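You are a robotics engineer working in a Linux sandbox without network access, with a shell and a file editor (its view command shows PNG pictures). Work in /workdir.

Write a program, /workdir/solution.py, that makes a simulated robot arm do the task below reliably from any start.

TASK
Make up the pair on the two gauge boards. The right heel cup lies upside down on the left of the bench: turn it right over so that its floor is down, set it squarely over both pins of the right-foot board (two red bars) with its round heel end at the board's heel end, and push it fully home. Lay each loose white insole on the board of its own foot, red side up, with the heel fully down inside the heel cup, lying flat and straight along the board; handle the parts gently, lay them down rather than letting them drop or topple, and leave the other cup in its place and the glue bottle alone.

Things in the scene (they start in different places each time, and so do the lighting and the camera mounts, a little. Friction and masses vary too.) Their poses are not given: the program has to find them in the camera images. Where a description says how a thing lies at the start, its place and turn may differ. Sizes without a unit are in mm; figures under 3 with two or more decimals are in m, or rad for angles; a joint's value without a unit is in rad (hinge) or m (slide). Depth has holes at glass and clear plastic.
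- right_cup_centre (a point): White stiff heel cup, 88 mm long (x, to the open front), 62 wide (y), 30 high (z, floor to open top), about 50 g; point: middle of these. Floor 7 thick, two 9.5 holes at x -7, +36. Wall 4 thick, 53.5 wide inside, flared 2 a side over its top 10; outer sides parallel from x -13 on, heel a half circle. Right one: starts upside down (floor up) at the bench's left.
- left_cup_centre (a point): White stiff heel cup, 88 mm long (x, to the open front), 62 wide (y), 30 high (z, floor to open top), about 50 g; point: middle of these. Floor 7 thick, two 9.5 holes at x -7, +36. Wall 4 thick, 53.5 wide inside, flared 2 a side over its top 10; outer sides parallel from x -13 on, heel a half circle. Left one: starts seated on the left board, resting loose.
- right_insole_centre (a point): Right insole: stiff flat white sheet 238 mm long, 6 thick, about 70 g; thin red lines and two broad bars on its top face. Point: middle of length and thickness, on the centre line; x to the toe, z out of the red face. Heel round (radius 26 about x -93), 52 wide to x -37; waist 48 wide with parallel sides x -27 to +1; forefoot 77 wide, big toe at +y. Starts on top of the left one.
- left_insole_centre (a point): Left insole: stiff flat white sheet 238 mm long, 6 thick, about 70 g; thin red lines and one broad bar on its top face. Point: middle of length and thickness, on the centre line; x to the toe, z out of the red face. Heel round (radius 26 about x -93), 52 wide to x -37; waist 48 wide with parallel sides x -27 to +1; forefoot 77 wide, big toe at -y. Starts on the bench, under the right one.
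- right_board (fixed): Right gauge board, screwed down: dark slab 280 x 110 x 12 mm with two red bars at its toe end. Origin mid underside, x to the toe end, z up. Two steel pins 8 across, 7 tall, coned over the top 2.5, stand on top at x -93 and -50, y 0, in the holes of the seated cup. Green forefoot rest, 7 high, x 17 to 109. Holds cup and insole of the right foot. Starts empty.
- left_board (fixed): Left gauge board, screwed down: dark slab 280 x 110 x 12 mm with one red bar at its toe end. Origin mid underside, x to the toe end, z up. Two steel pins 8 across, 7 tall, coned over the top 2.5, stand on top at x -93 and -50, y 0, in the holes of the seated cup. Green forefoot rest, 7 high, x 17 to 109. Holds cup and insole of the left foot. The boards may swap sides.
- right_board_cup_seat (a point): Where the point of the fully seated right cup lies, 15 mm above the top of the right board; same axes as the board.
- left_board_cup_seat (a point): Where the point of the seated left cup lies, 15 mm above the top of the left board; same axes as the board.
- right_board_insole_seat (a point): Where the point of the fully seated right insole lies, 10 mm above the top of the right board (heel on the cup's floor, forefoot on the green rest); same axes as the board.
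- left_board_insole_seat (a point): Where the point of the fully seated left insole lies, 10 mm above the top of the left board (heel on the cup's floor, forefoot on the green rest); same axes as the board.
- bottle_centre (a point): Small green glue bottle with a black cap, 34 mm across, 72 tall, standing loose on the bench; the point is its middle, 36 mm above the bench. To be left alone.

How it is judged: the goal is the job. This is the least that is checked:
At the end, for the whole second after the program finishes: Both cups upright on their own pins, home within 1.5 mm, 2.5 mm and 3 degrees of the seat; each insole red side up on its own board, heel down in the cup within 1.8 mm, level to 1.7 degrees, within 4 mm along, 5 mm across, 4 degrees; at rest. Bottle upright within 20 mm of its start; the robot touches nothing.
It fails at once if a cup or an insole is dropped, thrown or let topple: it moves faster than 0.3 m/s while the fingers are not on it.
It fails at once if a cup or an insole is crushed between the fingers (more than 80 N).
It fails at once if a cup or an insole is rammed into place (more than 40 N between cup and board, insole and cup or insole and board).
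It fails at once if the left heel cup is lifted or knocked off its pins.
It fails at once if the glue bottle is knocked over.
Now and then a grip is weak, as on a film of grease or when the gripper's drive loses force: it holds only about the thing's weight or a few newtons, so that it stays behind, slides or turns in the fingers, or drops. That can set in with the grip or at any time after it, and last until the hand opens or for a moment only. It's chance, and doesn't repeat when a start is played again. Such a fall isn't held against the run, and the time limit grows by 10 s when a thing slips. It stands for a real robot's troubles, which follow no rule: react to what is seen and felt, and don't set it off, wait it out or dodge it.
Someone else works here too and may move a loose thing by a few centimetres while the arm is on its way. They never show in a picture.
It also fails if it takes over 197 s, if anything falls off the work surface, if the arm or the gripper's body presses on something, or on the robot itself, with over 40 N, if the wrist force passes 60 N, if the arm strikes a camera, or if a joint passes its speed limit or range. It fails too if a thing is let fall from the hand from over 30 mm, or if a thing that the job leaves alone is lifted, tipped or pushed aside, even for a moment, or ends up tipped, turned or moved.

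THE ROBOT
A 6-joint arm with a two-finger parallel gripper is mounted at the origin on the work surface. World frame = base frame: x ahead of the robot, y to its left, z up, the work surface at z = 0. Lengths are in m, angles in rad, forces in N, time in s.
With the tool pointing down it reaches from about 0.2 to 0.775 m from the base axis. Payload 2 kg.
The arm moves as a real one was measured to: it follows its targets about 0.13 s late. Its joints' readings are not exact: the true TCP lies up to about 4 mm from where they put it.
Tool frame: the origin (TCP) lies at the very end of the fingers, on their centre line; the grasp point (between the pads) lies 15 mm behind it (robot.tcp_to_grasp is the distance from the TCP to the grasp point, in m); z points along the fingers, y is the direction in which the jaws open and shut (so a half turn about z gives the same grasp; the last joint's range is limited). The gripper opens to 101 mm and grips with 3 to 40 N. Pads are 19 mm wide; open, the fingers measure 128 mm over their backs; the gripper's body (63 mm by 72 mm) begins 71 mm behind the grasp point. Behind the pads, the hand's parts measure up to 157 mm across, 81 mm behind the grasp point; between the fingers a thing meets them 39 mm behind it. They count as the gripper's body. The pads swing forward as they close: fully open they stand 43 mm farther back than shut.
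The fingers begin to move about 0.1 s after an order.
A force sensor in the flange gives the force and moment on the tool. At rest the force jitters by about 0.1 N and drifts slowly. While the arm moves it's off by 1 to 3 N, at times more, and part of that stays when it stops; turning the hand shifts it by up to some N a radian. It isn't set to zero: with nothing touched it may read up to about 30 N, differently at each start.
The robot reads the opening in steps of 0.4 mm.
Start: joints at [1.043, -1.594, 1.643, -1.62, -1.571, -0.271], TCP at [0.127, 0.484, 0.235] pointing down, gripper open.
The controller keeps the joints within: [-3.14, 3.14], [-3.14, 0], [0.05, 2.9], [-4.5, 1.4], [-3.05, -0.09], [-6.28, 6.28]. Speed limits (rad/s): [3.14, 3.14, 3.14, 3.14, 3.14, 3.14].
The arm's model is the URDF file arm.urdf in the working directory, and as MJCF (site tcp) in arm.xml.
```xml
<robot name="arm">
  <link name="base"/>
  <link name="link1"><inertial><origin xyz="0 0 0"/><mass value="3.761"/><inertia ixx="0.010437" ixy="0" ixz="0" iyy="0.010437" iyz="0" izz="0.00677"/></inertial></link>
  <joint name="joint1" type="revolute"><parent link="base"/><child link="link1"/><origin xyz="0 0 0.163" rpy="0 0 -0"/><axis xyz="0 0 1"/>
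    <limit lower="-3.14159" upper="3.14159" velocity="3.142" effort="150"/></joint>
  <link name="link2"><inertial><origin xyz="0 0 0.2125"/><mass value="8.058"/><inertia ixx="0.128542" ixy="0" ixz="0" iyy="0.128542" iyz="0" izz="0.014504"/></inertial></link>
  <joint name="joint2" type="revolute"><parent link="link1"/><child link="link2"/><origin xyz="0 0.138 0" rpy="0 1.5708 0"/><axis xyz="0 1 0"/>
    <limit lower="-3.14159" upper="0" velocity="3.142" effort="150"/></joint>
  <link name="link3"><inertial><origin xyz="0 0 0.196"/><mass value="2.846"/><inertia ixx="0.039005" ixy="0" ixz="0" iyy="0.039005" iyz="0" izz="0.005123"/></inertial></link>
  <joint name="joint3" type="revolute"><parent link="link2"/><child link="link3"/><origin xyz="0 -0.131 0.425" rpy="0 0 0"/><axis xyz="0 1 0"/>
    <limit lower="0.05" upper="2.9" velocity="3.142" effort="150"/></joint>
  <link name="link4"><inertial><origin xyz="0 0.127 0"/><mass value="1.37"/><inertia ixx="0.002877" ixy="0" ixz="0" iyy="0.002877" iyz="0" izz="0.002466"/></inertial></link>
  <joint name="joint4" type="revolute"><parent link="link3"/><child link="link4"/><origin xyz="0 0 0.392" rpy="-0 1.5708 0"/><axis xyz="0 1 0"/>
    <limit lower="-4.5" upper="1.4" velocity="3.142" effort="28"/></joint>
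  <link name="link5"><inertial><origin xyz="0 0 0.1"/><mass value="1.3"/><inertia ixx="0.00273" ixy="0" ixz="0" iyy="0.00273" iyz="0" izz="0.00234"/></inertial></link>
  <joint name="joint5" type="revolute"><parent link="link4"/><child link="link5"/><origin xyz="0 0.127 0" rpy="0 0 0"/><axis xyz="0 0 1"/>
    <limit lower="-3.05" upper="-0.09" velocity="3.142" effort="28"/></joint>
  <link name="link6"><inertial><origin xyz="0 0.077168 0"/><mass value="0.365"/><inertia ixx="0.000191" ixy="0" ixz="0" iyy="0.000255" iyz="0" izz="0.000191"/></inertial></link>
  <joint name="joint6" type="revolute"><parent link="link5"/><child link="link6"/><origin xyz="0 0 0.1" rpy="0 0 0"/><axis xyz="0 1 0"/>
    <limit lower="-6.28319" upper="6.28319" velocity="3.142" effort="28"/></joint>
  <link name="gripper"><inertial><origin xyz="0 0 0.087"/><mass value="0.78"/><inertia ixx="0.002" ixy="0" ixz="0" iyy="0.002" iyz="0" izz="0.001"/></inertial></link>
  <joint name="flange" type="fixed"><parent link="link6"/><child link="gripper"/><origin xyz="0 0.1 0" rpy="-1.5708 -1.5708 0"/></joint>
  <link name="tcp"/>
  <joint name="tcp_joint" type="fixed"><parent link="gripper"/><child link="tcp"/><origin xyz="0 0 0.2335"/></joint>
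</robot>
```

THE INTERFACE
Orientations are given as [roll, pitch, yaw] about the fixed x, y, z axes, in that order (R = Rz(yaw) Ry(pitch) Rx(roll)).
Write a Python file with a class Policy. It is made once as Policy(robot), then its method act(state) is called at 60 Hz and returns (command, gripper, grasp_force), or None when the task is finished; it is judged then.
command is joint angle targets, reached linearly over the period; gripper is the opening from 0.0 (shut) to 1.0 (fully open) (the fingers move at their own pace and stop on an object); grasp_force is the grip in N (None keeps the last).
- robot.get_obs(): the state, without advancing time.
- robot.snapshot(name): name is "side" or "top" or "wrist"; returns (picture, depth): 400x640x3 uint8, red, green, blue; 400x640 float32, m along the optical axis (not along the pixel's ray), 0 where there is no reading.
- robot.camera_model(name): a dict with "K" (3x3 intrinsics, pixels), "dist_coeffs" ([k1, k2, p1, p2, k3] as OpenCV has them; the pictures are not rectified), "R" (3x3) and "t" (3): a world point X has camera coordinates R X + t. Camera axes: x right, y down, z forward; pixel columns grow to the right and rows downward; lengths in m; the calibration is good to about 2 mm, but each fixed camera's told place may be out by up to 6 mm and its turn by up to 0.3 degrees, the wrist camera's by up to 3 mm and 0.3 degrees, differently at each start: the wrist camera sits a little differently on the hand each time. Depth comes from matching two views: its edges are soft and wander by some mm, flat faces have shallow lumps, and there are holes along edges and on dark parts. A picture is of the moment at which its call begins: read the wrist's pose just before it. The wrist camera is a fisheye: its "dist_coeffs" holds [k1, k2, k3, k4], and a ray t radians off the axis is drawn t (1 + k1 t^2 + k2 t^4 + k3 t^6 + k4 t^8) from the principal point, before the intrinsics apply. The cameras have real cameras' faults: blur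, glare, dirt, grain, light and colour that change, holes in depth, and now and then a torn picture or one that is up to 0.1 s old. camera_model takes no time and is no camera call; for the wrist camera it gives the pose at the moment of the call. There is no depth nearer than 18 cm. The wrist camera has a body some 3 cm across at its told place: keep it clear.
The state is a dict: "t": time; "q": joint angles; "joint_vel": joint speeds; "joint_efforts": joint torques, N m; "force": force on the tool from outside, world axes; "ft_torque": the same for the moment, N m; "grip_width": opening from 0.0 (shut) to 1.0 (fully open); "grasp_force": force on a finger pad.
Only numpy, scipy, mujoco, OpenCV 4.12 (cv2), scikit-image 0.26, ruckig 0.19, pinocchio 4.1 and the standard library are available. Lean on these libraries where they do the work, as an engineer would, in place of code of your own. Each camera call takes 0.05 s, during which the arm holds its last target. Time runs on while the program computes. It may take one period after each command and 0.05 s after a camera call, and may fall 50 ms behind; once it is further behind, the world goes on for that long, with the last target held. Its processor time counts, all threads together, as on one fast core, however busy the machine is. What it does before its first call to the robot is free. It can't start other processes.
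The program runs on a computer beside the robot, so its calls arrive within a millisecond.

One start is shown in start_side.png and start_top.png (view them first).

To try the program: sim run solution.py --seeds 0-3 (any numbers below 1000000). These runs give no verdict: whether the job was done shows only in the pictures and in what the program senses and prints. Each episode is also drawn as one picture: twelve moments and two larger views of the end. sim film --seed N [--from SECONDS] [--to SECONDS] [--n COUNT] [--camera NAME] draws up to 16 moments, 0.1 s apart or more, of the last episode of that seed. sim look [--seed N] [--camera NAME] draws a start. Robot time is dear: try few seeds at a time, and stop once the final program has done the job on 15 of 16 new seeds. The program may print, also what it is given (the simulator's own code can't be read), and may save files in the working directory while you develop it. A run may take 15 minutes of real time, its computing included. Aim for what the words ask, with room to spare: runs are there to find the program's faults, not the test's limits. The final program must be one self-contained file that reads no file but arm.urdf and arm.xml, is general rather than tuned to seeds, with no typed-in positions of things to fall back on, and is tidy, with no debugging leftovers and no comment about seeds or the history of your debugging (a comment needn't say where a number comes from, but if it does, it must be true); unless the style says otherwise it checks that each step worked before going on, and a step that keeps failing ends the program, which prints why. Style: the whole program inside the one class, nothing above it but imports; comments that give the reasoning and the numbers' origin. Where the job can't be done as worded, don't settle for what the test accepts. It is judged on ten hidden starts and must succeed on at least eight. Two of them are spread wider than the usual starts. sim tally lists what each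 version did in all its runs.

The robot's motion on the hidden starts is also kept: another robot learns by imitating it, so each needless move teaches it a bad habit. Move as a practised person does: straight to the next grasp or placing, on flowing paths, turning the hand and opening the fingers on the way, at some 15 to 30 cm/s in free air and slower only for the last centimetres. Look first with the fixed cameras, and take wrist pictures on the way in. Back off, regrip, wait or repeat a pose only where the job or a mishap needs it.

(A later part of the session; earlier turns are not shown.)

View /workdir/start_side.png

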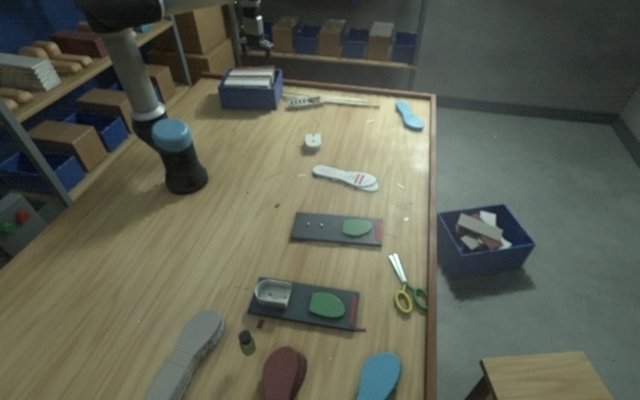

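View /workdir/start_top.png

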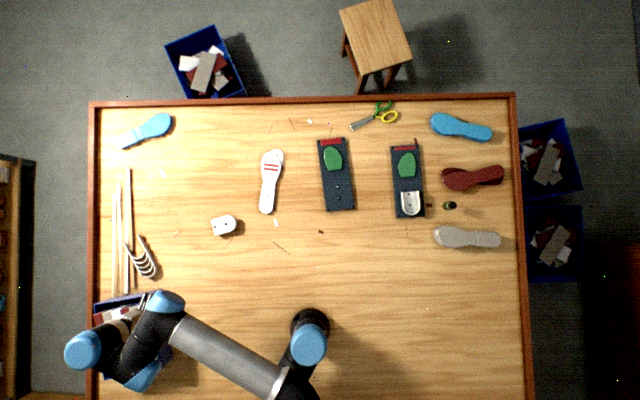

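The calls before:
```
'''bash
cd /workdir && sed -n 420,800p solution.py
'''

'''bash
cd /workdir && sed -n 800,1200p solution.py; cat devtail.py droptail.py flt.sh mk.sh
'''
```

```text

    def can_reach(self, hand, name):
        """Whether the arm can hold the hand there, off its limits and clear of the bench's things."""
        vector = self.vector(hand, self.aim)
        azimuth = np.arctan2(vector[1], vector[0])
        q = self.inverse(hand, [azimuth - 0.25, -1.4, 1.8, -2.0, -1.57, azimuth - vector[3]], 15)
        low, high = (self.arm.jnt_range + [0.2, -0.2]).T
        if self.gap(self.forward(q), hand) > 0.001 or np.any(q[:5] < low[:5]) or np.any(q[:5] > high[:5]):
            return False
        wrist = [self.arm_data.body(link).xpos - [0, 0, 0.06] for link in ("link4", "link5")]    # undersides
        body = np.vstack([self.moved(hand, self.body_points()), wrist])
        return bool(np.all(body[:, 2] > self.sample(self.terrain(name), body) + 0.004))

    def tip_points(self, opening):
        """Outer corners of the fingertips, in the tool frame."""
        return np.array([[x, y * (opening / 2 + 0.012), -self.set_back(opening)]
                         for x in (-0.0095, 0.0095) for y in (-1, 1)])

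    def body_points(self):
        """Corners of the gripper's body, the camera and the wrist, in the tool frame."""
        blocks = ((0.012, 0.07, -0.075), (0.032, 0.036, -0.086), (0.045, 0.045, -0.2), (0.06, 0.06, -0.33))
        body = [[i * x, j * y, z] for x, y, z in blocks for i in (-1, 1) for j in (-1, 1)]
        camera = [self.mount[:3, 3] + [x, 0, z] for x in (-0.02, 0.02) for z in (-0.02, 0.02)]
        return np.array(body + camera)

    def terrain(self, *skip):
        """Height map of all that stands on the bench, but for the parts named."""
        heights = self.fixtures.copy()
        for name in ("cup", "right insole", "left insole"):
            if name not in skip and name != self.held:
                self.stamp(heights, self.moved(self.pose[name], self.shapes[name].skin[::3]))
        return heights

    def stamp(self, heights, points):
        i, j = np.rint((points[:, :2] - self.map_origin) / self.CELL).astype(int).T
        inside = (i >= 0) & (j >= 0) & (i < heights.shape[0]) & (j < heights.shape[1])
        np.maximum.at(heights, (i[inside], j[inside]), points[inside, 2].astype(heights.dtype))

    def sample(self, heights, points):
        return map_coordinates(heights, ((points[:, :2] - self.map_origin) / self.CELL).T, order=0)

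    def disc(self, radius):
        size = 2 * round(radius / self.CELL) + 1
        return cv2.getStructuringElement(cv2.MORPH_ELLIPSE, (size, size))

    # ------------------------------------------------------------------- motion

    def stroke(self, goal, speed=None):
        """Starts a jerk-limited move from the last goal to this one.

        Strokes add up, so one begun before the last has ended rounds the corner
        or corrects the course without a stop.
        """
        self.now = self.robot.get_obs()["t"]        # time may have run on during a computation
        change = goal - self.aim
        self.aim = np.array(goal)
        length, turn = np.linalg.norm(change[:3]), np.linalg.norm(change[3:])
        size = max(length / self.SPEED, turn / self.TURN_RATE, 1e-4)     # seconds at full speed
        request = ruckig.InputParameter(1)
        request.target_position = [size]
        request.max_velocity = [(speed or self.SPEED) / self.SPEED]
        request.max_acceleration, request.max_jerk = [3.0], [15.0]       # full speed in 0.5 s
        profile = ruckig.Trajectory(1)
        ruckig.Ruckig(1).calculate(request, profile)
        self.strokes.append((self.now, profile, change / size, size))

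    def target(self):
        """The hand vector for now, led by its velocity to cancel the arm's first-order lag."""
        self.strokes = [s for s in self.strokes if self.now - s[0] < s[1].duration]
        vector = self.aim.copy()
        for start, profile, direction, size in self.strokes:
            (done,), (rate,), _ = profile.at_time(max(self.now - start + self.PERIOD, 0))
            vector += direction * (done - size + self.LAG * rate)
        return vector

    def remaining(self):
        return max([start + profile.duration - self.now for start, profile, _, _ in self.strokes] + [0])

    def halt(self):
        self.aim, self.strokes = self.target(), []

    def goal(self, hand):
        return self.vector(self.level @ hand, self.aim)

    def finish_strokes(self, early=0.0, limit=15):
        while self.remaining() > early:
            self.watch(limit)
            yield

    def settle(self):
        """Waits out the arm's delay, so that even a picture 0.1 s old shows the hand where it is."""
        end = self.now + self.remaining() + self.DELAY
        while self.now < end:
            self.watch(15)
            yield

    def watch(self, limit):
        """Feels for a lost part, and for a force that rose faster than the sensor's bias wanders."""
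        if self.held and self.state["grip_width"] * self.STROKE < self.width - 0.004:
            name, self.held = self.held, None
            left_at = np.linalg.inv(self.level) @ self.hand @ self.in_hand
            if self.gap(left_at, self.pose[name]) < 0.02:
                raise self.Mishap("it stayed behind")
            self.pose[name] = left_at
            raise self.Lost("it slipped out of the fingers")
        forces = np.array(self.forces)
        if np.linalg.norm(forces[-2:].mean(0) - forces[:10].mean(0)) > limit:
            self.aim, self.strokes = self.vector(self.hand, self.aim), []
            self.zero_force()
            raise self.Blocked("the hand met something")

    def zero_force(self):
        self.forces.extend([self.forces[-1]] * self.forces.maxlen)

    def travel(self, hand, skip=None, on_rise=None):
        """Starts toward a hand pose in an arc only as high as the things under the way demand."""
        if self.gap(hand, self.hand, radius=0) > 0.1:
            self.level = np.eye(4)      # the bench's tilt as seen here says nothing about it there
        start, goal = self.aim.copy(), self.goal(hand)
        points = np.vstack([self.tip_points(self.width if self.held else self.opening), self.body_points()])
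        if self.held:
            points = np.vstack([points, self.moved(self.in_hand, self.shapes[self.held].edges[::6, 0])])
        heights = cv2.dilate(self.terrain(skip), self.disc(0.016))
        top, to_bench = -1, np.linalg.inv(self.level)
        for share in np.linspace(0, 1, 25):
            vector = start + share * (goal - start)
            swept = self.moved(to_bench @ self.matrix(vector), points)
            top = max(top, vector[2] + np.max(self.sample(heights, swept) + 0.014 - swept[:, 2]))
        up, over = start.copy(), goal.copy()
        up[2], over[2] = max(start[2], top), max(goal[2], top)
        if over[2] - goal[2] < 0.004:
            over = goal
        if up[2] - start[2] > 0.002:
            self.stroke(up)
        if on_rise:
            yield from on_rise()
        yield from self.finish_strokes(0.3)
        self.stroke(over)
        if over is not goal:
            # The way down is timed to begin as the crossing slows.
            begin = self.now + max(self.remaining() - 0.4, 0)
            self.stroke(goal)
            self.strokes[-1] = (begin,) + self.strokes[-1][1:]

    def press(self, floor, beyond, push):
        """Lowers the held part by feel until it bears push newtons; returns the hand's height.

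        It is expected to touch down with the hand at floor; a weak grip builds no force, so the
        hand goes no more than beyond past that. Held parts were measured to give 1 mm for 10 to
        40 N: with the arm's delay 5 mm/s keeps the touch-down near 10 N, and 0.3 mm/s per N is
        a stable gain for yielding to the pins' cones and the cup's flare.
        """
        zero = np.mean(list(self.forces)[-6:], axis=0)
        heights, touching, start = deque(maxlen=9), False, self.now
        while self.now - start < 6 and self.hand[2, 3] > floor - beyond:
            force = self.hand[:3, :3] @ (np.mean(list(self.forces)[-2:], axis=0) - zero)
            heights.append(self.hand[2, 3])
            still = np.ptp(heights) < 0.00015
            if not touching and force[2] > 3:
                touching, self.strokes, self.aim[2] = True, [], heights[-1] - 0.0003
            elif touching and force[2] < 1 and heights[0] - heights[-1] > 0.0002:
                touching = False
            if not touching:
                self.aim[2] -= (0.01 if abs(heights[-1] - floor) > 0.0028 else 0.005) * self.PERIOD
            elif (force[2] > 0.7 * push and still) or (force[2] > 2.5 and heights[-1] < floor - 0.0005):
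                break
            else:
                sideways = force[:2] - np.clip(force[:2], -1, 1)        # beyond the sensor's wander
                self.aim[:3] += 0.0003 * self.PERIOD * np.append(sideways, force[2] - push)
            self.watch(28)
            yield
        return self.hand[2, 3]

    def breathe(self):
        """Lets a period pass if the computing has used up half of this one."""
        if self.strokes and time.process_time() - self.began > self.PERIOD / 2:
            yield

    # ------------------------------------------------------------------- seeing

    def snap(self, camera):
        """One picture, with its depth as points in the camera's frame."""
        told = self.robot.camera_model(camera)
        picture, depth = self.robot.snapshot(camera)
        self.now += 0.05
        if camera not in self.lenses:
            grid = np.mgrid[:400, :640][::-1].reshape(2, -1).T.astype(np.float32)[:, None]
            undistort = cv2.fisheye.undistortPoints if camera == "wrist" else cv2.undistortPoints
            rays = undistort(grid, told["K"], told["dist_coeffs"]).reshape(400, 640, 2)
            self.lenses[camera] = SimpleNamespace(K=told["K"], k=told["dist_coeffs"],
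                                                  rays=np.dstack([rays, np.ones((400, 640), np.float32)]))
        pose = np.eye(4)
        pose[:3, :3], pose[:3, 3] = told["R"].T, -told["R"].T @ told["t"]
        return SimpleNamespace(picture=picture, depth=depth, camera=pose, rays=self.lenses[camera].rays)

    def cloud(self, shot, step):
        depth = shot.depth[::step, ::step]
        seen = depth > 0
        return cv2.transform(shot.rays[::step, ::step] * depth[..., None], shot.camera[:3])[seen], seen

    def level_shot(self, shot, centre, radius):
        """Fits the bench's plane round centre and moves the shot into that frame, which it returns.

        The arm's joint errors tilt and lift the bench by up to some 0.6 degrees and 4 mm.
        """
        points, seen = self.cloud(shot, 5)
        points[:, :2] -= centre
        near = (np.hypot(points[:, 0], points[:, 1]) < radius) & (np.abs(points[:, 2]) < 0.025)
        if near.sum() < 100:
            return None
        basis, z = np.c_[points[near, :2], np.ones(near.sum())], points[near, 2]
        plane = np.array([0, 0, np.percentile(z, 35)])
        for band in (0.006, 0.004, 0.003, 0.002):
            flat = np.abs(basis @ plane - z) < band
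            plane = np.linalg.lstsq(basis[flat], z[flat], rcond=None)[0]
        level = (self.frame(*centre, plane[2], 0, -plane[0], plane[1]) @ self.frame(*-centre, 0))
        shot.camera = np.linalg.inv(level) @ shot.camera
        shot.wood = np.median(shot.picture[::5, ::5][seen][near][flat], axis=0) + 1
        return level

    def shoot(self):
        """A wrist picture, levelled on the bench and made ready for fitting outlines."""
        for _ in range(3):
            state = self.robot.get_obs()
            self.now, hand = state["t"], self.forward(state["q"])
            shot = self.snap("wrist")
            shot.depth = shot.depth * np.float32(1.007)     # touching the bench showed it reads this short
            shot.camera, shot.opening = hand @ self.mount, state["grip_width"] * self.STROKE
            level = self.level_shot(shot, hand[:2, 3], 0.3)
            if level is not None:
                break
        else:
            raise self.GiveUp("the wrist camera does not see the bench")
        self.level, shot.hand = level, np.linalg.inv(level) @ hand
        self.prepare(shot)
        yield from self.breathe()
        return shot

    def prepare(self, shot):
        # Two channels, scaled by the wood's colour: brightness, and blue less red, which is
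        # zero on wood in light or shade and positive on the white parts and on the slabs.
        mix = np.array([[-1, 0, 1], [0.3, 0.5, 0.2]]) / shot.wood
        shot.channels = cv2.GaussianBlur(cv2.transform(shot.picture.astype(np.float32), mix), (5, 5), 0.6)
        shot.free = np.ones((400, 640), np.uint8)
        half, tip = shot.opening / 2, -self.set_back(shot.opening)
        # The body, the fingers and their links, as sized from wrist pictures.
        blocks = [[[x, y * w, z] for y in (-1, 1) for x, w, z in
                   ((0.010, 0.026, -0.086), (0.018, 0.034, -0.12), (0.034, 0.038, -0.19), (-0.03, 0.038, -0.19))]]
        for side in (-1, 1):
            blocks.append([[x, side * (half + y), tip + z] for x in (-0.009, 0.008)
                           for y in (0, 0.012) for z in (0, -0.04)])
            blocks.append([[0.008, side * y, z] for y, z in
                           ((half, tip - 0.037), (half + 0.027, tip - 0.041), (half + 0.03, tip - 0.06),
                            (0.003, -0.084), (0.036, -0.125))])
        for block in blocks:
            self.blank(shot.free, shot, self.moved(shot.hand, np.array(block)))

    def blank(self, mask, shot, points):
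        hull = cv2.convexHull(self.project(shot, points).astype(np.int32))
        cv2.fillConvexPoly(mask, hull, 0)
        cv2.polylines(mask, [hull], True, 0, 5)

    def project(self, shot, points):
        """Wrist pixels of points, by the fisheye law given in the task."""
        lens = self.lenses["wrist"]
        p = (points - shot.camera[:3, 3]) @ shot.camera[:3, :3]
        off = np.hypot(p[..., 0], p[..., 1]) + 1e-9
        angle = np.arctan2(off, p[..., 2])
        drawn = angle * np.polyval([*lens.k[::-1], 1], angle ** 2) / off
        return (p[..., :2] * drawn[..., None] * lens.K.diagonal()[:2] + lens.K[:2, 2]).astype(np.float32)

    def visible(self, shape, shot, pose, points, mask, clear_behind=False):
        """Which of a shape's own points the camera can see, if need be with none of the shape behind."""
        u, v = np.rint(self.project(shot, self.moved(pose, points))).astype(int).T
        seen = (u > 4) & (v > 4) & (u < 635) & (v < 395)
        seen[seen] = mask[v[seen], u[seen]] > 0
        if shape.solid:
            sight = self.moved(np.linalg.inv(pose), shot.camera[:3, 3]) - points
            sight /= np.linalg.norm(sight, axis=1, keepdims=True)
            way = points[:, None] + sight[:, None] * np.arange(-0.071 if clear_behind else 0.001,
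                                                               0.072, 0.002)[:, None]
            seen &= ~shape.solid(way / self.MM).any(axis=1)
        return seen

    def profiles(self, shape, shot, pose, edges, reach):
        """Scans the picture across each edge sample, reach pixels to either side in half pixels.

        Returns how each change of pose (shift, turn) moves the samples outward in pixels, and the
        contrast along each scan.
        """
        edges = edges @ pose[:3, :3].T
        points = edges[:, 0] + pose[:3, 3]
        sight = points - shot.camera[:3, 3]
        out = np.cross(edges[:, 1], sight)
        out *= (np.sign(np.sum(out * (edges[:, 2] + edges[:, 3]), axis=1)) / np.linalg.norm(out, axis=1))[:, None]
        scale = np.linalg.norm(sight, axis=1) / self.lenses["wrist"].K[0, 0]
        steps = np.arange(-reach - 0.5, reach + 0.6, 0.5)
        pixels = self.project(shot, points[:, None] + out[:, None] * np.outer(scale, steps)[..., None])
        scan = cv2.remap(shot.channels, pixels, None, cv2.INTER_CUBIC)
        fall = scan[:, :-2] - scan[:, 2:]
        # The cup's shaded walls take the bench's colour and may be lighter or darker than it.
        fall = (np.abs(fall) if shape.solid else np.maximum(fall, 0)) @ shape.channels
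        light = 0.25 + 0.75 * scan[..., 1].mean(axis=1, keepdims=True)      # edges in shade count as much
        rows = np.c_[out, np.cross(edges[:, 0], out)] / scale[:, None]
        return rows, fall / light

    def find_edges(self, shape, shot, pose, edges, reach):
        """The offset in pixels, and the contrast, of the likeliest edge on each scan."""
        rows, contrast = self.profiles(shape, shot, pose, edges, reach)
        steps, each = np.arange(-reach, reach + 0.1, 0.5), np.arange(len(edges))
        best = 1 + np.argmax((contrast * np.exp(-0.5 * (steps / reach) ** 2))[:, 1:-1], axis=1)
        left, peak, right = contrast[each, best - 1], contrast[each, best], contrast[each, best + 1]
        between = np.clip(0.5 * (left - right) / np.minimum(left + right - 2 * peak, -1e-6), -1, 1)
        return rows, steps[best] + 0.5 * between - shape.swell, np.where(peak >= np.maximum(left, right), peak, 0)

    def sweep(self, shape, shot, pose, mask):
        """The shift (to 10 mm) and turn (to 4 degrees) over the bench that puts most of the outline on edges.

        Counting edges rather than following the strongest keeps a neighbour's outline from capturing the fit.
        """
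        edges = self.in_view(shape, shot, pose, mask)[0]
        if len(edges) < 15:
            return pose
        rows, contrast = self.profiles(shape, shot, pose, edges, 22)
        support = cv2.dilate(np.clip(contrast - 0.03, 0, 0.09).astype(np.float32), np.ones((1, 3)))
        moves = np.mgrid[-10:11, -10:11, -4:5].reshape(3, -1).T * [self.MM, self.MM, np.radians(1)]
        cells = np.clip(np.rint(2 * cv2.gemm(moves, rows[:, [0, 1, 5]].T, 1, None, 0)) + 44, 0, 88).astype(int)
        x, y, yaw = moves[np.argmax(support[np.arange(len(edges)), cells].sum(axis=1))]
        return self.frame(*(pose[:3, 3] + [x, y, 0]), yaw) @ self.frame(*-pose[:3, 3]) @ pose

    def in_view(self, shape, shot, pose, mask):
        """The edge samples and face samples that the camera should see."""
        eye = self.moved(np.linalg.inv(pose), shot.camera[:3, 3])
        facing = np.sum(shape.edges[:, 2:] * (eye - shape.edges[:, :1]), axis=2)
        outline, marked = shape.edges[facing[:, 0] * facing[:, 1] < 0], shape.edges[shape.marked]
        faces = shape.faces[np.sum(shape.faces[:, 1] * (eye - shape.faces[:, 0]), axis=1) > 0.05]
        return (np.vstack([outline[self.visible(shape, shot, pose, outline[:, 0], mask, True)],
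                           marked[self.visible(shape, shot, pose, marked[:, 0], mask)]]),
                faces[self.visible(shape, shot, pose, faces[:, 0], mask)])

    def fit(self, shape, shot, pose, spread, reaches, axes=np.eye(3), mask=None, use_depth=True):
        """Fits a shape's outline, and its flat faces to the depth, starting from pose.

        spread is how far the pose may be out: mm along and degrees about the given axes.
        Returns the pose and the share of the outline, or of the depth if less, that agrees with it.
        """
        mask = shot.free if mask is None else mask
        prior = np.zeros((7, 7))
        prior[:3, :3] = axes.T / (np.array(spread[:3])[:, None] * self.MM)
        prior[3:6, 3:6] = axes.T / np.radians(spread[3:])[:, None]
        prior[6, 6] = 1 / 0.2       # the outline may be swollen or shrunk by a fraction of a pixel
        total, quality = np.zeros(7), 0.0
        for count, reach in enumerate(reaches):
            if count % 2 == 0:
                edges, faces = self.in_view(shape, shot, pose, mask)
                if len(edges) < 15:
                    return pose, 0.0
            rows, offset, contrast = self.find_edges(shape, shot, pose, edges, reach)
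            rows = np.c_[rows, np.ones(len(rows))]
            wanted, trust = offset - total[6], np.minimum(contrast / 0.1, 1) ** 2 / 0.7 ** 2
            band = np.full(len(rows), max(0.5 * reach, 0.7))
            if use_depth and len(faces):
                more, gaps = self.face_gaps(shot, pose, faces)
                rows, wanted = np.vstack([rows, more]), np.append(wanted, gaps)
                trust = np.append(trust, np.full(len(gaps), 1 / 1.5 ** 2))
                band = np.append(band, np.full(len(gaps), 1.0 + reach / 2))
            change = np.zeros(7)
            for _ in range(4):
                weight = trust / (1 + ((wanted - rows @ change) / band) ** 2) ** 2
                change = np.linalg.solve((rows.T * weight) @ rows + prior.T @ prior,
                                         (rows.T * weight) @ wanted - prior.T @ prior @ total)
            total += change
            pose = pose.copy()
            pose[:3, :3] = cv2.Rodrigues(change[3:6])[0] @ pose[:3, :3]
            pose[:3, 3] += change[:3]
            good = np.abs(wanted - rows @ change)[:len(edges)] < 0.9
            quality = np.mean(good & (contrast > 0.03))
            if len(rows) > len(edges) + 15:
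                quality = min(quality, np.mean(np.abs(wanted - rows @ change)[len(edges):] < 3))
            yield from self.breathe()
        self.note("fit", shape, shot, pose, quality, edges, good & (contrast > 0.03), total)
```

```text
        self.note("fit", shape, shot, pose, quality, edges, good & (contrast > 0.03), total)
        return pose, quality

    def face_gaps(self, shot, pose, faces):
        """How far, in mm, the depth lies outside each face sample, and how a pose change moves it."""
        points, normals = self.moved(pose, faces[:, 0]), faces[:, 1] @ pose[:3, :3].T
        u, v = np.rint(self.project(shot, points)).astype(int).T
        u, v = np.clip(u, 0, 639), np.clip(v, 0, 399)
        depth = shot.depth[v, u]
        gaps = np.sum((self.moved(shot.camera, shot.rays[v, u] * depth[:, None]) - points) * normals, axis=1)
        rows = np.c_[normals, np.cross(points - pose[:3, 3], normals), np.zeros(len(points))]
        return rows[depth > 0] / self.MM, gaps[depth > 0] / self.MM

    def calibrate_mount(self, shot):
        """Finds where the wrist camera really sits from where it sees the open fingers."""
        shape, mask = self.finger_shape(shot.opening), np.ones((400, 640), np.uint8)
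        pose, quality = yield from self.fit(shape, shot, shot.hand, (2, 2, 2, 0.1, 0.1, 0.1),
                                            (8, 4, 2, 2), mask=mask, use_depth=False)
        if quality > 0.6:
            # The sharp-cornered finger model reads this much off; that is its mean over many starts.
            self.mount = self.frame(-0.0007, 0, -0.0035) @ np.linalg.inv(pose) @ shot.camera
        return quality > 0.6

    def survey(self):
        """Finds the boards, the cup and the insoles before the arm moves."""
        first = self.snap("wrist")
        self.mount = np.linalg.inv(self.hand) @ first.camera
        for _ in range(4):
            if (yield from self.calibrate_mount((yield from self.shoot()))):
                break
        else:
            raise self.GiveUp("the wrist camera does not see the fingers")
        self.map_origin = np.array([0.1, -self.REACH])
        self.map_x, self.map_y = np.mgrid[0.1:self.REACH + 0.1:self.CELL, -self.REACH:self.REACH:self.CELL]
        for _ in range(3):
            shots = [(yield from self.shoot())] + self.fixed_shots()
            if (yield from self.find_everything(shots)):
                # Heel and front differ little in depth; the outline settles it if the cup is in view.
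                yield from self.search("cup", shots[0], (*self.pose["cup"][:2, 3], 0.02), ["over"])
                return
        raise self.GiveUp("the boards, the cup and the insoles were not all found")

    def fixed_shots(self):
        shots = [self.snap(camera) for camera in ("top", "side")]
        return [s for s in shots if self.level_shot(s, np.array([self.REACH / 2, 0]), 0.5) is not None]

    def find_everything(self, shots):
        heights, seen = self.height_map(shots)
        rest = heights.copy()
        for name, relief in (("left board", "left board"), ("right board", "right board"),
                             ("cup", "over"), ("right insole", "stack")):
            found = yield from self.match(self.reliefs[relief], rest, seen, None, 3)
            self.note("match", name, found)
            if not found or found[0][0] > 0.5:
                return False
            self.pose[name] = found[0][1]
            footprint = np.zeros_like(rest)
            self.stamp(footprint, self.moved(self.pose[name], self.shapes[name].skin) + [0, 0, 1])
            rest[cv2.dilate(footprint, self.disc(0.01)) > 0] = 0
        self.pose["left insole"] = self.frame(0, 0, -0.006) @ self.pose["right insole"]
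        # What is left is the bottle and the clutter; the lumps of the bare bench stay under 7 mm.
        self.fixtures = np.where(rest > 0.007, rest + 0.01, 0).astype(np.float32)
        for name in ("left board", "right board"):
            self.stamp(self.fixtures, self.moved(self.pose[name], self.shapes[name].skin))
        # Worn down by the error of this first look, so that all of it is surely solid.
        self.boards = cv2.erode(np.where(rest > 0.007, 0, self.fixtures).astype(np.float32), self.disc(0.008))
        return True

    def height_map(self, shots):
        """Mean height in each cell of the map, and which cells were seen. The arm is left out."""
        count, total = np.zeros(self.map_x.size), np.zeros(self.map_x.size)
        for shot in shots:
            points, _ = self.cloud(shot, 1 if len(shots) > 1 else 2)
            i, j = np.rint((points[:, :2] - self.map_origin) / self.CELL).astype(int).T
            keep = ((i >= 0) & (j >= 0) & (i < self.map_x.shape[0]) & (j < self.map_x.shape[1])
                    & (points[:, 2] < 0.12) & (points[:, 2] > -0.015))
            cells = i[keep] * self.map_x.shape[1] + j[keep]
            count += np.bincount(cells, minlength=count.size)
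            total += np.bincount(cells, points[keep, 2], count.size)
        count, total = (cv2.GaussianBlur(a.reshape(self.map_x.shape).astype(np.float32), (3, 3), 0.6)
                        for a in (count, total))
        return total / np.maximum(count, 1e-3), (count > 0.15).astype(np.float32)

    def match(self, relief, heights, seen, around, count):
        """The best places for a relief in a height map, anywhere or within (x, y, radius).

        Returns (cost, pose) pairs, best first. The cost is the squared height error as a share
        of that on bare bench; a cell that was not seen counts as half wrong.
        """
        x, y, radius = around or (0, 0, self.REACH)
        coarse, margin = 2 * self.CELL, radius + relief.radius
        window = tuple(slice(*np.clip(np.rint((c - o + np.array([-margin, margin])) / coarse), 0, n // 2)
                             .astype(int) * 2) for c, o, n in zip((x, y), self.map_origin, heights.shape))
        weight, first, xs, ys = (
            cv2.resize(a[window].astype(np.float32), None, fx=0.5, fy=0.5, interpolation=cv2.INTER_AREA)
            for a in (seen, seen * heights, self.map_x, self.map_y))
        second = first ** 2 / np.maximum(weight, 0.1)
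        # The sum of squared errors, multiplied out, is three correlations for each yaw.
        outside, half = np.hypot(xs - x, ys - y) > radius, relief.kernels.shape[-1] // 2
        size = [fft.next_fast_len(n + half + 1, real=True) for n in np.maximum(xs.shape, 2 * half)]
        spectra = fft.rfft2(np.stack([second, -2 * first, weight / 2]), size)
        trials = []
        for yaw, kernels in zip(relief.yaws, relief.kernels):
            cost = fft.irfft2(np.sum(spectra * fft.rfft2(kernels[:, ::-1, ::-1], size), axis=0), size)
            cost = cost[half:half + xs.shape[0], half:half + xs.shape[1]] / kernels[2].sum()
            cost[outside] = np.inf
            trials.append((cost.min(), xs.flat[cost.argmin()], ys.flat[cost.argmin()], yaw))
            yield from self.breathe()

        def errors(place):
            cells = ((self.moved(self.frame(*place[:2], 0, place[2]), relief.points)[:, :2]
                      - self.map_origin) / self.CELL).T
            known = map_coordinates(seen, cells, order=1)
            wrong = map_coordinates(heights, cells, order=1) - relief.points[:, 2]
            return np.append(wrong * np.sqrt(known), np.sqrt(np.sum((1 - known) * relief.points[:, 2] ** 2) / 2)
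                             ) / np.linalg.norm(relief.points[:, 2])

        starts, found = [], []
        for _, *place in sorted(trials):
            if len(starts) < count and all(
                    np.hypot(place[0] - s[0], place[1] - s[1]) > 0.02 or np.cos(place[2] - s[2]) < 0.9
                    for s in starts):
                starts.append(place)
                best = least_squares(errors, place, x_scale=[0.005, 0.005, 0.05], max_nfev=6)
                found.append((2 * best.cost, self.frame(*best.x[:2], 0, best.x[2]) @ relief.pose))
                yield from self.breathe()
        return sorted(found, key=lambda pair: pair[0])

    def look_at(self, name):
        """Fixes a loose part's pose from the stand-off, searching round it if it has been moved."""
        for _ in range(2):
            shot = yield from self.shoot()
            pose, quality = yield from self.fit_lying(name, shot, self.pose[name])
            if quality > 0.65:
                self.pose[name] = pose
                return
            rests = [self.rest_of(self.pose[name]).name] if name == "cup" else None
            if (yield from self.search(name, shot, (*self.pose[name][:2, 3], 0.07), rests)):
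                return
        raise self.Lost("it is not seen where it was")

    def search(self, name, shot, around, rests=None):
        """Updates a part's pose to the guess that its outline bears out best; returns whether any did."""
        best = 0.55
        for guess in (yield from self.guesses(name, [shot], around, rests))[:12]:
            pose, quality = yield from self.fit_lying(name, shot, guess, (6, 6, 4, 6, 6, 8))
            if quality > best:
                best, self.pose[name] = quality, pose
            if quality > 0.78:
                break
        return best > 0.55

    def guesses(self, name, shots, around, rests=None):
        """Poses at which the depth suggests a part, likeliest first. It may lean on other things."""
        heights, seen = self.height_map(shots)
        # The left insole's place is only a guess as long as the right one may lie on it.
        ground = self.terrain(name, "left insole" if name == "right insole" else None)
        above = heights - cv2.GaussianBlur(ground, (3, 3), 0.8)
        if name == "cup":
            trials = [(self.reliefs[rest], above) for rest in rests or self.rests]
        else:
            floors = (0.006, 0) if name == "right insole" else (0,)
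            trials = [(self.reliefs[name], np.clip(above - floor, 0, 0.006)) for floor in floors]
        found = []
        for relief, relative in trials:
            for cost, pose in (yield from self.match(relief, relative, seen, around, 4)):
                if cost > 0.48:
                    continue
                found.append((cost, self.leaning(relief, pose, heights, seen)))
                if relief is self.reliefs["over"] and not rests:    # propped up, an upright cup looks so too
                    upright = pose @ self.frame(0, 0, 0, roll=np.pi)
                    found.append((cost, self.leaning(self.reliefs["upright"], upright, heights, seen)))
        return [pose for _, pose in sorted(found, key=lambda pair: pair[0]) if self.is_supported(name, pose, 0.008)]

    def is_supported(self, name, pose, slack):
        """Whether a pose keeps the part out of the bench, the boards and the left cup."""
        points = self.moved(pose, self.shapes[name].edges[:, 0])
        return np.mean(points[:, 2] < self.sample(self.boards, points) - slack) < 0.05

    def leaning(self, relief, pose, heights, seen):
        """A matched pose, raised and tilted onto the depth measured on the relief's flat tops."""
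        place = pose @ np.linalg.inv(relief.pose)
        flats = relief.flats[self.sample(seen, self.moved(place, relief.flats)) > 0]
        if len(flats) < 20:
            return pose
        extra = self.sample(heights, self.moved(place, flats)) - flats[:, 2]
        plane = least_squares(lambda p: flats[:, :2] @ p[:2] + p[2] - extra, [0, 0, np.median(extra)],
                              loss="soft_l1", f_scale=0.001, max_nfev=10).x
        return place @ self.frame(0, 0, plane[2], 0, -np.arctan(plane[0]), np.arctan(plane[1])) @ relief.pose

    def fit_lying(self, name, shot, pose, spread=(5, 5, 2, 2, 2, 5)):
        """Fits a loose part freely, and then, if it is nearly level, as lying flat."""
        shape = self.shapes[name]
        pose = self.sweep(shape, shot, pose, shot.free)
        pose, quality = yield from self.fit(shape, shot, pose, spread, (5, 3, 2, 2))
        axes = self.rest_of(pose).axes if name == "cup" else np.eye(4)
        lying = pose @ axes
        if quality > 0.3 and lying[2, 2] > np.cos(np.radians(2.5 if name == "cup" else 1.2)):
            pose = self.frame(*pose[:3, 3], self.heading(lying)) @ axes.T
            bottom = self.moved(pose, shape.edges[:, 0])[:, 2].min()
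            on_bench = name == "cup" and bottom < 0.003
            pose[2, 3] -= bottom * on_bench
            spread = (2, 2, 0.2 if on_bench else 2, 0.05, 0.05, 2)
            pose, quality = yield from self.fit(shape, shot, pose, spread, (2, 2))
        if not self.is_supported(name, pose, 0.004) or (name != "cup" and not self.bars_agree(name, shot, pose)):
            quality = 0.0
        return pose, quality

    def bars_agree(self, name, shot, pose):
        """Whether an insole's broad bars, if in view, are those of its foot."""
        points = np.array([[x, y, 3] for x in self.BARS[-1] + self.BARS[1] for y in range(-12, 13, 4)]) * self.MM
        seen = self.visible(self.shapes[name], shot, pose, points, shot.free)
        middle = (np.arange(len(points)) < 7)[seen]
        if middle.sum() < 3 or (~middle).sum() < 3:
            return True
        u, v = np.rint(self.project(shot, self.moved(pose, points[seen]))).astype(int).T
        red, green, _ = (shot.picture[v, u] / shot.wood).T
        redness = (red - green) / (red + green + 0.01)
        contrast = np.median(redness[middle]) - np.median(redness[~middle])
        return (contrast if name == "left insole" else -contrast) > 0.05

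    def locate_board(self, name, shot, under=None):
        """Updates a board's pose, leaving out what the held part or the part lying on it hides."""
        mask, shape = shot.free.copy(), self.shapes[name]
        cover = shot.hand @ self.in_hand if self.held else self.pose[under]
        if self.held or under != "cup":
            self.blank(mask, shot, self.moved(cover, self.shapes[self.held or under].edges[:, 0]))
        pose = self.sweep(shape, shot, self.pose[name], mask)
        pose, quality = yield from self.fit(shape, shot, pose, (3, 3, 0.7, 0.1, 0.1, 2), (3, 2, 2), mask=mask)
        if quality > 0.45:
            self.pose[name] = self.frame(*pose[:2, 3], 0, self.heading(pose))
        return quality > 0.45

    def locate_in_hand(self, shot):
        """Updates the held part's pose in the hand; returns whether it was seen.

        It is mostly where the grasp put it. If not, the pads have let it slide or pitch.
        """
        shape, axes = self.shapes[self.held], shot.hand[:3, :3]
        believed = shot.hand @ self.in_hand

        def fit(start, spread, reaches):
            return self.fit(shape, shot, start, spread, reaches, axes, use_depth=False)

        # A freer fit is noisier, so it must differ clearly or agree clearly better to be preferred.
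        pose, quality = yield from fit(believed, (1, 1, 0.5, 0.5, 0.7, 1), (3, 2, 2))
        for reaches, margin in (((2, 2, 2, 2), -0.02), ((8, 4, 2, 2), 0.08)):
            other, other_quality = yield from fit(believed, (3, 1, 3, 0.5, 8, 1), reaches)
            if other_quality > quality + margin and self.gap(other, pose) > 0.003:
                pose, quality = other, other_quality
        if quality < 0.6:
            pads = shot.hand @ self.frame(0, 0, -self.set_back(self.width) - (0.012 if self.held == "cup" else 0.002))
            slides = [(0, 0, 0), (0, 0, -0.008)] if self.held == "cup" else [0.008 * k * axes[:, 0] for k in (-1, 0, 1)]
            for pitch in np.radians(sorted(range(-60, 61, 10), key=abs)):
                for slide in slides:
                    start = self.frame(*slide) @ pads @ self.frame(0, 0, 0, 0, pitch) @ np.linalg.inv(pads) @ believed
                    other, other_quality = yield from fit(start, (5, 1, 5, 1, 8, 1), (8, 5, 3, 2))
                    if other_quality > quality + 0.03:
                        pose, quality = other, other_quality
                if quality > 0.72:
                    break
        self.note("inhand", quality, np.linalg.inv(believed) @ pose)
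        if quality > 0.5:
            self.in_hand = np.linalg.inv(shot.hand) @ pose
        return quality > 0.5

    # ------------------------------------------------------------------- shapes
    # Written in mm. An edge sample is a point, its tangent and the outward normals of the two
    # faces that meet there; a face sample is a point and its normal; skin points fill the body.
    # The channel weights say what falls, in a picture, on crossing the outline outward.

    @staticmethod
    def arc(x, radius, start, stop, count):
        angles = np.radians(np.linspace(start, stop, count))
        return [(x + radius * np.cos(a), radius * np.sin(a)) for a in angles]

    @staticmethod
    def rim(corners, z, cap, step=3.0):
        """Edge samples along a line of corners that has the body on its left, at height z."""
        samples = []
        for a, b in zip(np.array(corners[:-1], float), np.array(corners[1:], float)):
            length = np.linalg.norm(b - a)
            (tx, ty), count = (b - a) / length, max(1, round(length / step))
            for share in (np.arange(count) + 0.5) / count:
                samples.append([[*(a + share * (b - a)), z], [tx, ty, 0], [ty, -tx, 0],
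                                [0, 0, cap] if cap else [ty, -tx, 0]])
        return samples

    @staticmethod
    def fill(corners, inset, step):
        """Grid points that lie at least inset within an outline."""
        outline = np.array(corners, np.float32)
        (x0, y0), (x1, y1) = outline.min(0), outline.max(0)
        return [(x, y) for x in np.arange(x0 + inset, x1, step) for y in np.arange(y0 + inset, y1, step)
                if cv2.pointPolygonTest(outline, (float(x), float(y)), True) >= inset]

    def shape(self, edges, faces, skin, channels, swell, solid=None):
        edges, faces = np.array(edges, float), np.array(faces, float).reshape(-1, 2, 3)
        edges[:, 0] *= self.MM
        faces[:, 0] *= self.MM
        return SimpleNamespace(edges=edges, faces=faces, skin=np.array(skin, float) * self.MM, solid=solid,
                               channels=np.array(channels, np.float32), swell=swell,
                               marked=np.all(edges[:, 2] == edges[:, 3], axis=1))

    @staticmethod
    def cup_solid(points, slack=0.3):
        x, y, z = np.moveaxis(points, -1, 0)
        radius = np.hypot(np.minimum(x + 13, 0), y)
        floor = (z < -8 - slack) & (np.hypot(np.minimum(np.abs(x + 7), np.abs(x - 36)), y) > 4.75 + slack)
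        wall = radius > 26.75 + 0.2 * np.maximum(z - 5, 0) + slack
        return (x < 44 - slack) & (radius < 31 - slack) & (np.abs(z) < 15 - slack) & (floor | wall)

    def cup_shape(self):
        outer = [(44, 31), *self.arc(-13, 31, 90, 270, 31), (44, -31)]
        inner = [(44, -28.75), *self.arc(-13, 28.75, 270, 90, 31), (44, 28.75)]
        edges = self.rim(outer + outer[:1], -15, -1) + self.rim(outer, 15, 0) + self.rim(inner, 15, 1)
        edges += self.rim([(44, -26), (44, 26)], -8, 1)
        for x in (-7, 36):
            edges += self.rim(self.arc(x, 4.75, 360, 0, 13), -15, -1) + self.rim(self.arc(x, 4.75, 360, 0, 13), -8, 0)
        # Upright edges: at each corner of the outside, and where the walls' insides meet the front.
        ring = np.array(outer)
        sides = np.roll(ring, -1, axis=0) - ring
        normals = np.c_[sides[:, 1], -sides[:, 0], np.zeros(len(ring))] / np.hypot(*sides.T)[:, None]
        edges += [[[*corner, z], [0, 0, 1], normals[i - 1], normals[i]]
                  for i, corner in enumerate(ring) for z in range(-12, 13, 3)]
        edges += [[[44, side * (26.75 + 0.2 * max(z - 5, 0)), z], [0, 0, 1], [1, 0, 0], [0, -side, 0]]
                  for side in (-1, 1) for z in range(-6, 13, 3)]
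        faces = [[[x, y, z], [0, 0, up]] for z, up, inset in ((-15, -1, 7), (-8, 1, 12))
                 for x, y in self.fill(outer, inset, 6) if np.hypot(min(abs(x + 7), abs(x - 36)), y) > 9]
        faces += [[[x, side * 31, z], [0, side, 0]] for side in (-1, 1)
                  for x in range(-8, 38, 6) for z in (-7, 0, 7)]
        grid = np.mgrid[-43.5:44:1.5, -30:31:1.5, -15:15.1:3].reshape(3, -1).T
        grid = np.vstack([grid, grid[grid[:, 2] == -9] + [0, 0, 1]])
        return self.shape(edges, faces, grid[self.cup_solid(grid, -0.1)], (1, 0.5), 0.2, self.cup_solid)

    def insole_outline(self, foot):
        """Heel and waist from the task; the forefoot was traced in a rectified wrist picture."""
        right = [*self.arc(-93, 26, 90, 270, 25), (-37, -26), (-27, -24), (1, -24), (20, -29), (40, -34.2),
                 (50, -36), (60, -36.6), (70, -36.2), (80, -33.2), (90, -28.4), (100, -21.3), (110, -9),
                 (115, -1), (118, 7), (119, 14), (115, 25.5), (108, 32.5), (100, 36), (90, 38.7), (72, 39.5),
                 (60, 38.5), (50, 37), (40, 34.5), (20, 29), (1, 24), (-27, 24), (-37, 26)]
        return [(x, foot * y) for x, y in right][::foot]

    def insole_shape(self, foot):
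        outline = self.insole_outline(foot)
        faces = [[[x, y, 3], [0, 0, 1]] for x, y in self.fill(outline, 8, 7)]
        skin = [[x, y, 3] for x, y in self.fill(outline, 0, 1.5)]
        edges = self.rim(outline + outline[:1], 3, 0)
        for x in self.BARS[foot]:
            edges += self.rim([(x - 4, -21), (x - 4, 21)], 3, 0) + self.rim([(x + 4, 21), (x + 4, -21)], 3, 0)
        return self.shape(edges, faces, skin, (1, 0.5), 0.2)

    def board_shape(self, foot):
        """The slab's top edge and the rest's back edge. On the left board the skin includes the cup."""
        outline = [(-140, -55), (140, -55), (140, 55), (-140, 55)]
        edges = self.rim(outline[3:] + outline[:1], 12, 0, 2) + self.rim(outline, 12, 0, 4)
        edges += self.rim([(17, 20), (17, -20)], 19, 0, 2)
        skin = [[x, y, 12] for x, y in self.fill(outline, 0, 1.5)]
        skin += [[x - 6, y, 19] for x, y in self.fill(self.insole_outline(foot), 4, 1.5) if x > 23]
        if foot < 0:
            skin = np.vstack([skin, self.cup_shape().skin / self.MM + [-86, 0, 27]])
        return self.shape(edges, [], skin, (1, 0.5), -0.4)

    def finger_shape(self, opening):
        """The fingers' outlines against the bench: tips, backs and the pads' far rims."""
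        half, tip, edges = opening / 2 / self.MM, -self.set_back(opening) / self.MM, []
        for side in (-1, 1):
            for a, b, inward in (((9.5, half + 2, tip), (9.5, half + 10, tip), (0, 0, -1)),
                                 ((9.5, half + 12, tip - 4), (9.5, half + 12, tip - 26), (0, -1, 0)),
                                 ((7, half, tip), (-7, half, tip), (0, 1, 0)),
                                 ((-9.5, half, tip - 3), (-9.5, half, tip - 12), (0, 1, 0))):
                a, b, inward = np.array([a, b, inward]) * [1, side, 1]
                edges += [[p, (b - a) / np.linalg.norm(b - a), inward, inward] for p in np.linspace(a, b, 10)]
        return self.shape(edges, [], [], (0, 1), 0)

    def cup_rests(self):
        """The ways the cup can lie, and how to take it from each.

        axes: the directions, in the cup, of the camera's side of the hand, of the jaws and of up.
        tip: where in the cup the fingertips go. That puts the pads on the parallel sides by the
        centre of mass (x 0, z -7 by its volume), so a weak grip hardly lets it swing; the tips' corners
        stay 4 mm or more off the bench, and the cup short of the links 40 mm behind them.
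        moves: the hand's tilt at the grasp and the turn before setting down (None: to the seat),
        best first. A turn of 0 only swings the cup round to where the arm can tilt it.
        """
        table = {"over": ((1, 0, 0), (0, 0, -1), (12, 0, 2), 62, ((-50, 90), (-35, 90), (0, 0))),
                 "end": ((0, 0, -1), (-1, 0, 0), (8, 0, -6), 62, ((-60, None), (-45, None), (-30, 0))),
                 "upright": ((-1, 0, 0), (0, 0, 1), (8, 0, -6), 62, ((15, None), (0, None))),
                 "left side": ((1, 0, 0), (0, -1, 0), (16, -18, 0), 30, ((-45, 90), (0, 0))),
                 "right side": ((1, 0, 0), (0, 1, 0), (16, 18, 0), 30, ((-45, 90), (0, 0)))}
        rests = {}
        for name, (ahead, up, tip, width, moves) in table.items():
            axes = np.eye(4)
            axes[:3, :3] = np.c_[ahead, np.cross(up, ahead), up]
            rests[name] = SimpleNamespace(name=name, axes=axes, tip=np.array(tip) * self.MM,
                                          width=width * self.MM, moves=moves)
        return rests

    def rest_of(self, pose):
        return max(self.rests.values(), key=lambda rest: (pose @ rest.axes)[2, 2])



import pickle, time, sys
np.set_printoptions(precision=2, suppress=True, linewidth=170)
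_Base = Policy
class Policy(_Base):
    VERB = True
    def __init__(s, robot):
        super().__init__(robot); s.log=[]; s.fits=[]; s.shots=[]; s.raw=[]; s.cpu=[]
    def snap(s, camera):
        st=s.robot.get_obs(); cm=s.robot.camera_model(camera); r=super().snap(camera); s.raw.append((camera,st,cm,cv2.imencode('.png',r.picture)[1] if 0 else r.picture,(np.minimum(r.depth,3)*2e4).astype('u2'))); r.idx=len(s.raw)-1; return r
    def note(s, k, *a):
        if k=='fit':
            shape,shot,pose,q,edges,good,tot=a
            nm=[n for n,v in s.shapes.items() if v is shape] or ['fingers']
            s.fits.append((s.now,nm[0],shot.idx,q,s.project(shot,s.moved(pose,edges[:,0])),good,None,pose,shot.camera,shot.hand,s.held))
            if s.VERB and s.held!=nm[0] and tuple(np.round(np.degrees(tot[3:5]),1))!=(9,9): print('%.2f fit %s q%.2f n%d'%(s.now,nm[0],q,len(edges)),tot[:3]*1e3,np.degrees(tot[3:6]),'sw%.2f'%tot[6],'z%.1f lv%.1f'%(pose[2,3]*1e3,(s.level@shot.hand-shot.hand)[2,3]*1e3))
        elif k=='match':
            if 'board' in a[0] or a[0]=='cup': print('match',a[0],(a[1][0][1][:2,3]*1e3).astype(int),end='; ')
            else: print()
        elif k=='inhand': print('%.2f inhand q%.2f'%(s.now,a[0]),a[1][:3,3]*1e3,np.degrees(cv2.Rodrigues(a[1][:3,:3])[0].ravel()))
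        else: print('%.2f'%s.now,k,*[x*1e3 if i==0 and not isinstance(x,str) else x for i,x in enumerate(a)])
    def act(s, st):
        t=time.process_time()
        try: r=super().act(st)
        except Exception:
            import traceback; print(traceback.format_exc()); r=None
        s.cpu.append((st['t'],time.process_time()-t))
        s.log.append((st,None if r is None else r[0].copy(),s.opening,s.held))
        if r is None:
            key='%d_%d'%tuple(np.rint(s.pose['right board'][:2,3]*100)) if 'right board' in s.pose else 'x'
            pickle.dump(dict(log=s.log,fits=s.fits,n=len(s.raw),cpu=s.cpu,mount=s.mount,pose=s.pose,fixtures=getattr(s,'fixtures',0),boards=getattr(s,'boards',0)),open('/workdir/data/run_%s.pkl'%key,'wb'))
            for k in range(0,len(s.raw),30): pickle.dump(s.raw[k:k+30],open('/workdir/data/raw_%s_%d.pkl'%(key,k),'wb'))
            print('saved',key)
        return r
    def press(s, floor, beyond, push):
        n=len(s.log); a=s.aim.copy(); r=yield from super().press(floor,beyond,push)
        L=s.log[n:]; z=np.array([s.forward(l[0]['q'])[2,3] for l in L])-r; F=np.array([l[0]['force'] for l in L]); F-=F[:8].mean(0)
        g=min(l[0]['grasp_force'] for l in L)
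        m=(z>.0005)&(z<.003)
        print('%.2f PRESS %s %.1fs peak %.1f grip %.0f side'%(s.now,s.held,len(L)/60,np.linalg.norm(F,axis=1).max(),g),F[m].mean(0) if m.any() and push>8 else '',(s.aim-a)[:2]*1e3)
        return r
_Dev=Policy
class Policy(_Dev):
    VERB=True
    def act(s,st):
        if not hasattr(s,'ng'): s.ng=0;s.h0=None;s.td=None
        r=super().act(st)
        if s.held and not s.h0:
            s.ng+=1; rng=np.random.default_rng(int(abs(s.pose['right board'][1,3])*300)+SALT) if s.ng==1 else s.rng; s.rng=rng
            if s.ng==1: s.which=rng.choice(WHICH)
            if s.ng==s.which: s.td=st['t']+rng.uniform(*{1:(.6,2.),2:(.8,2.8),3:(.7,2.),4:(.7,2.)}[s.ng]); print('DROP',s.held,s.ng,'at %.1f'%s.td)
        s.h0=s.held
        if r is not None and s.td and s.td<st['t']<s.td+.1 and s.held: r=(r[0],(s.width+.006)/.101,r[2])
        return r
grep -vE "fit |match|drawn|inhand q(0.[789]|1)" out.txt | sed 's/(forces smoothed.*limit)//' | cut -c1-200
cat solution.py devtail.py > dev.py
```

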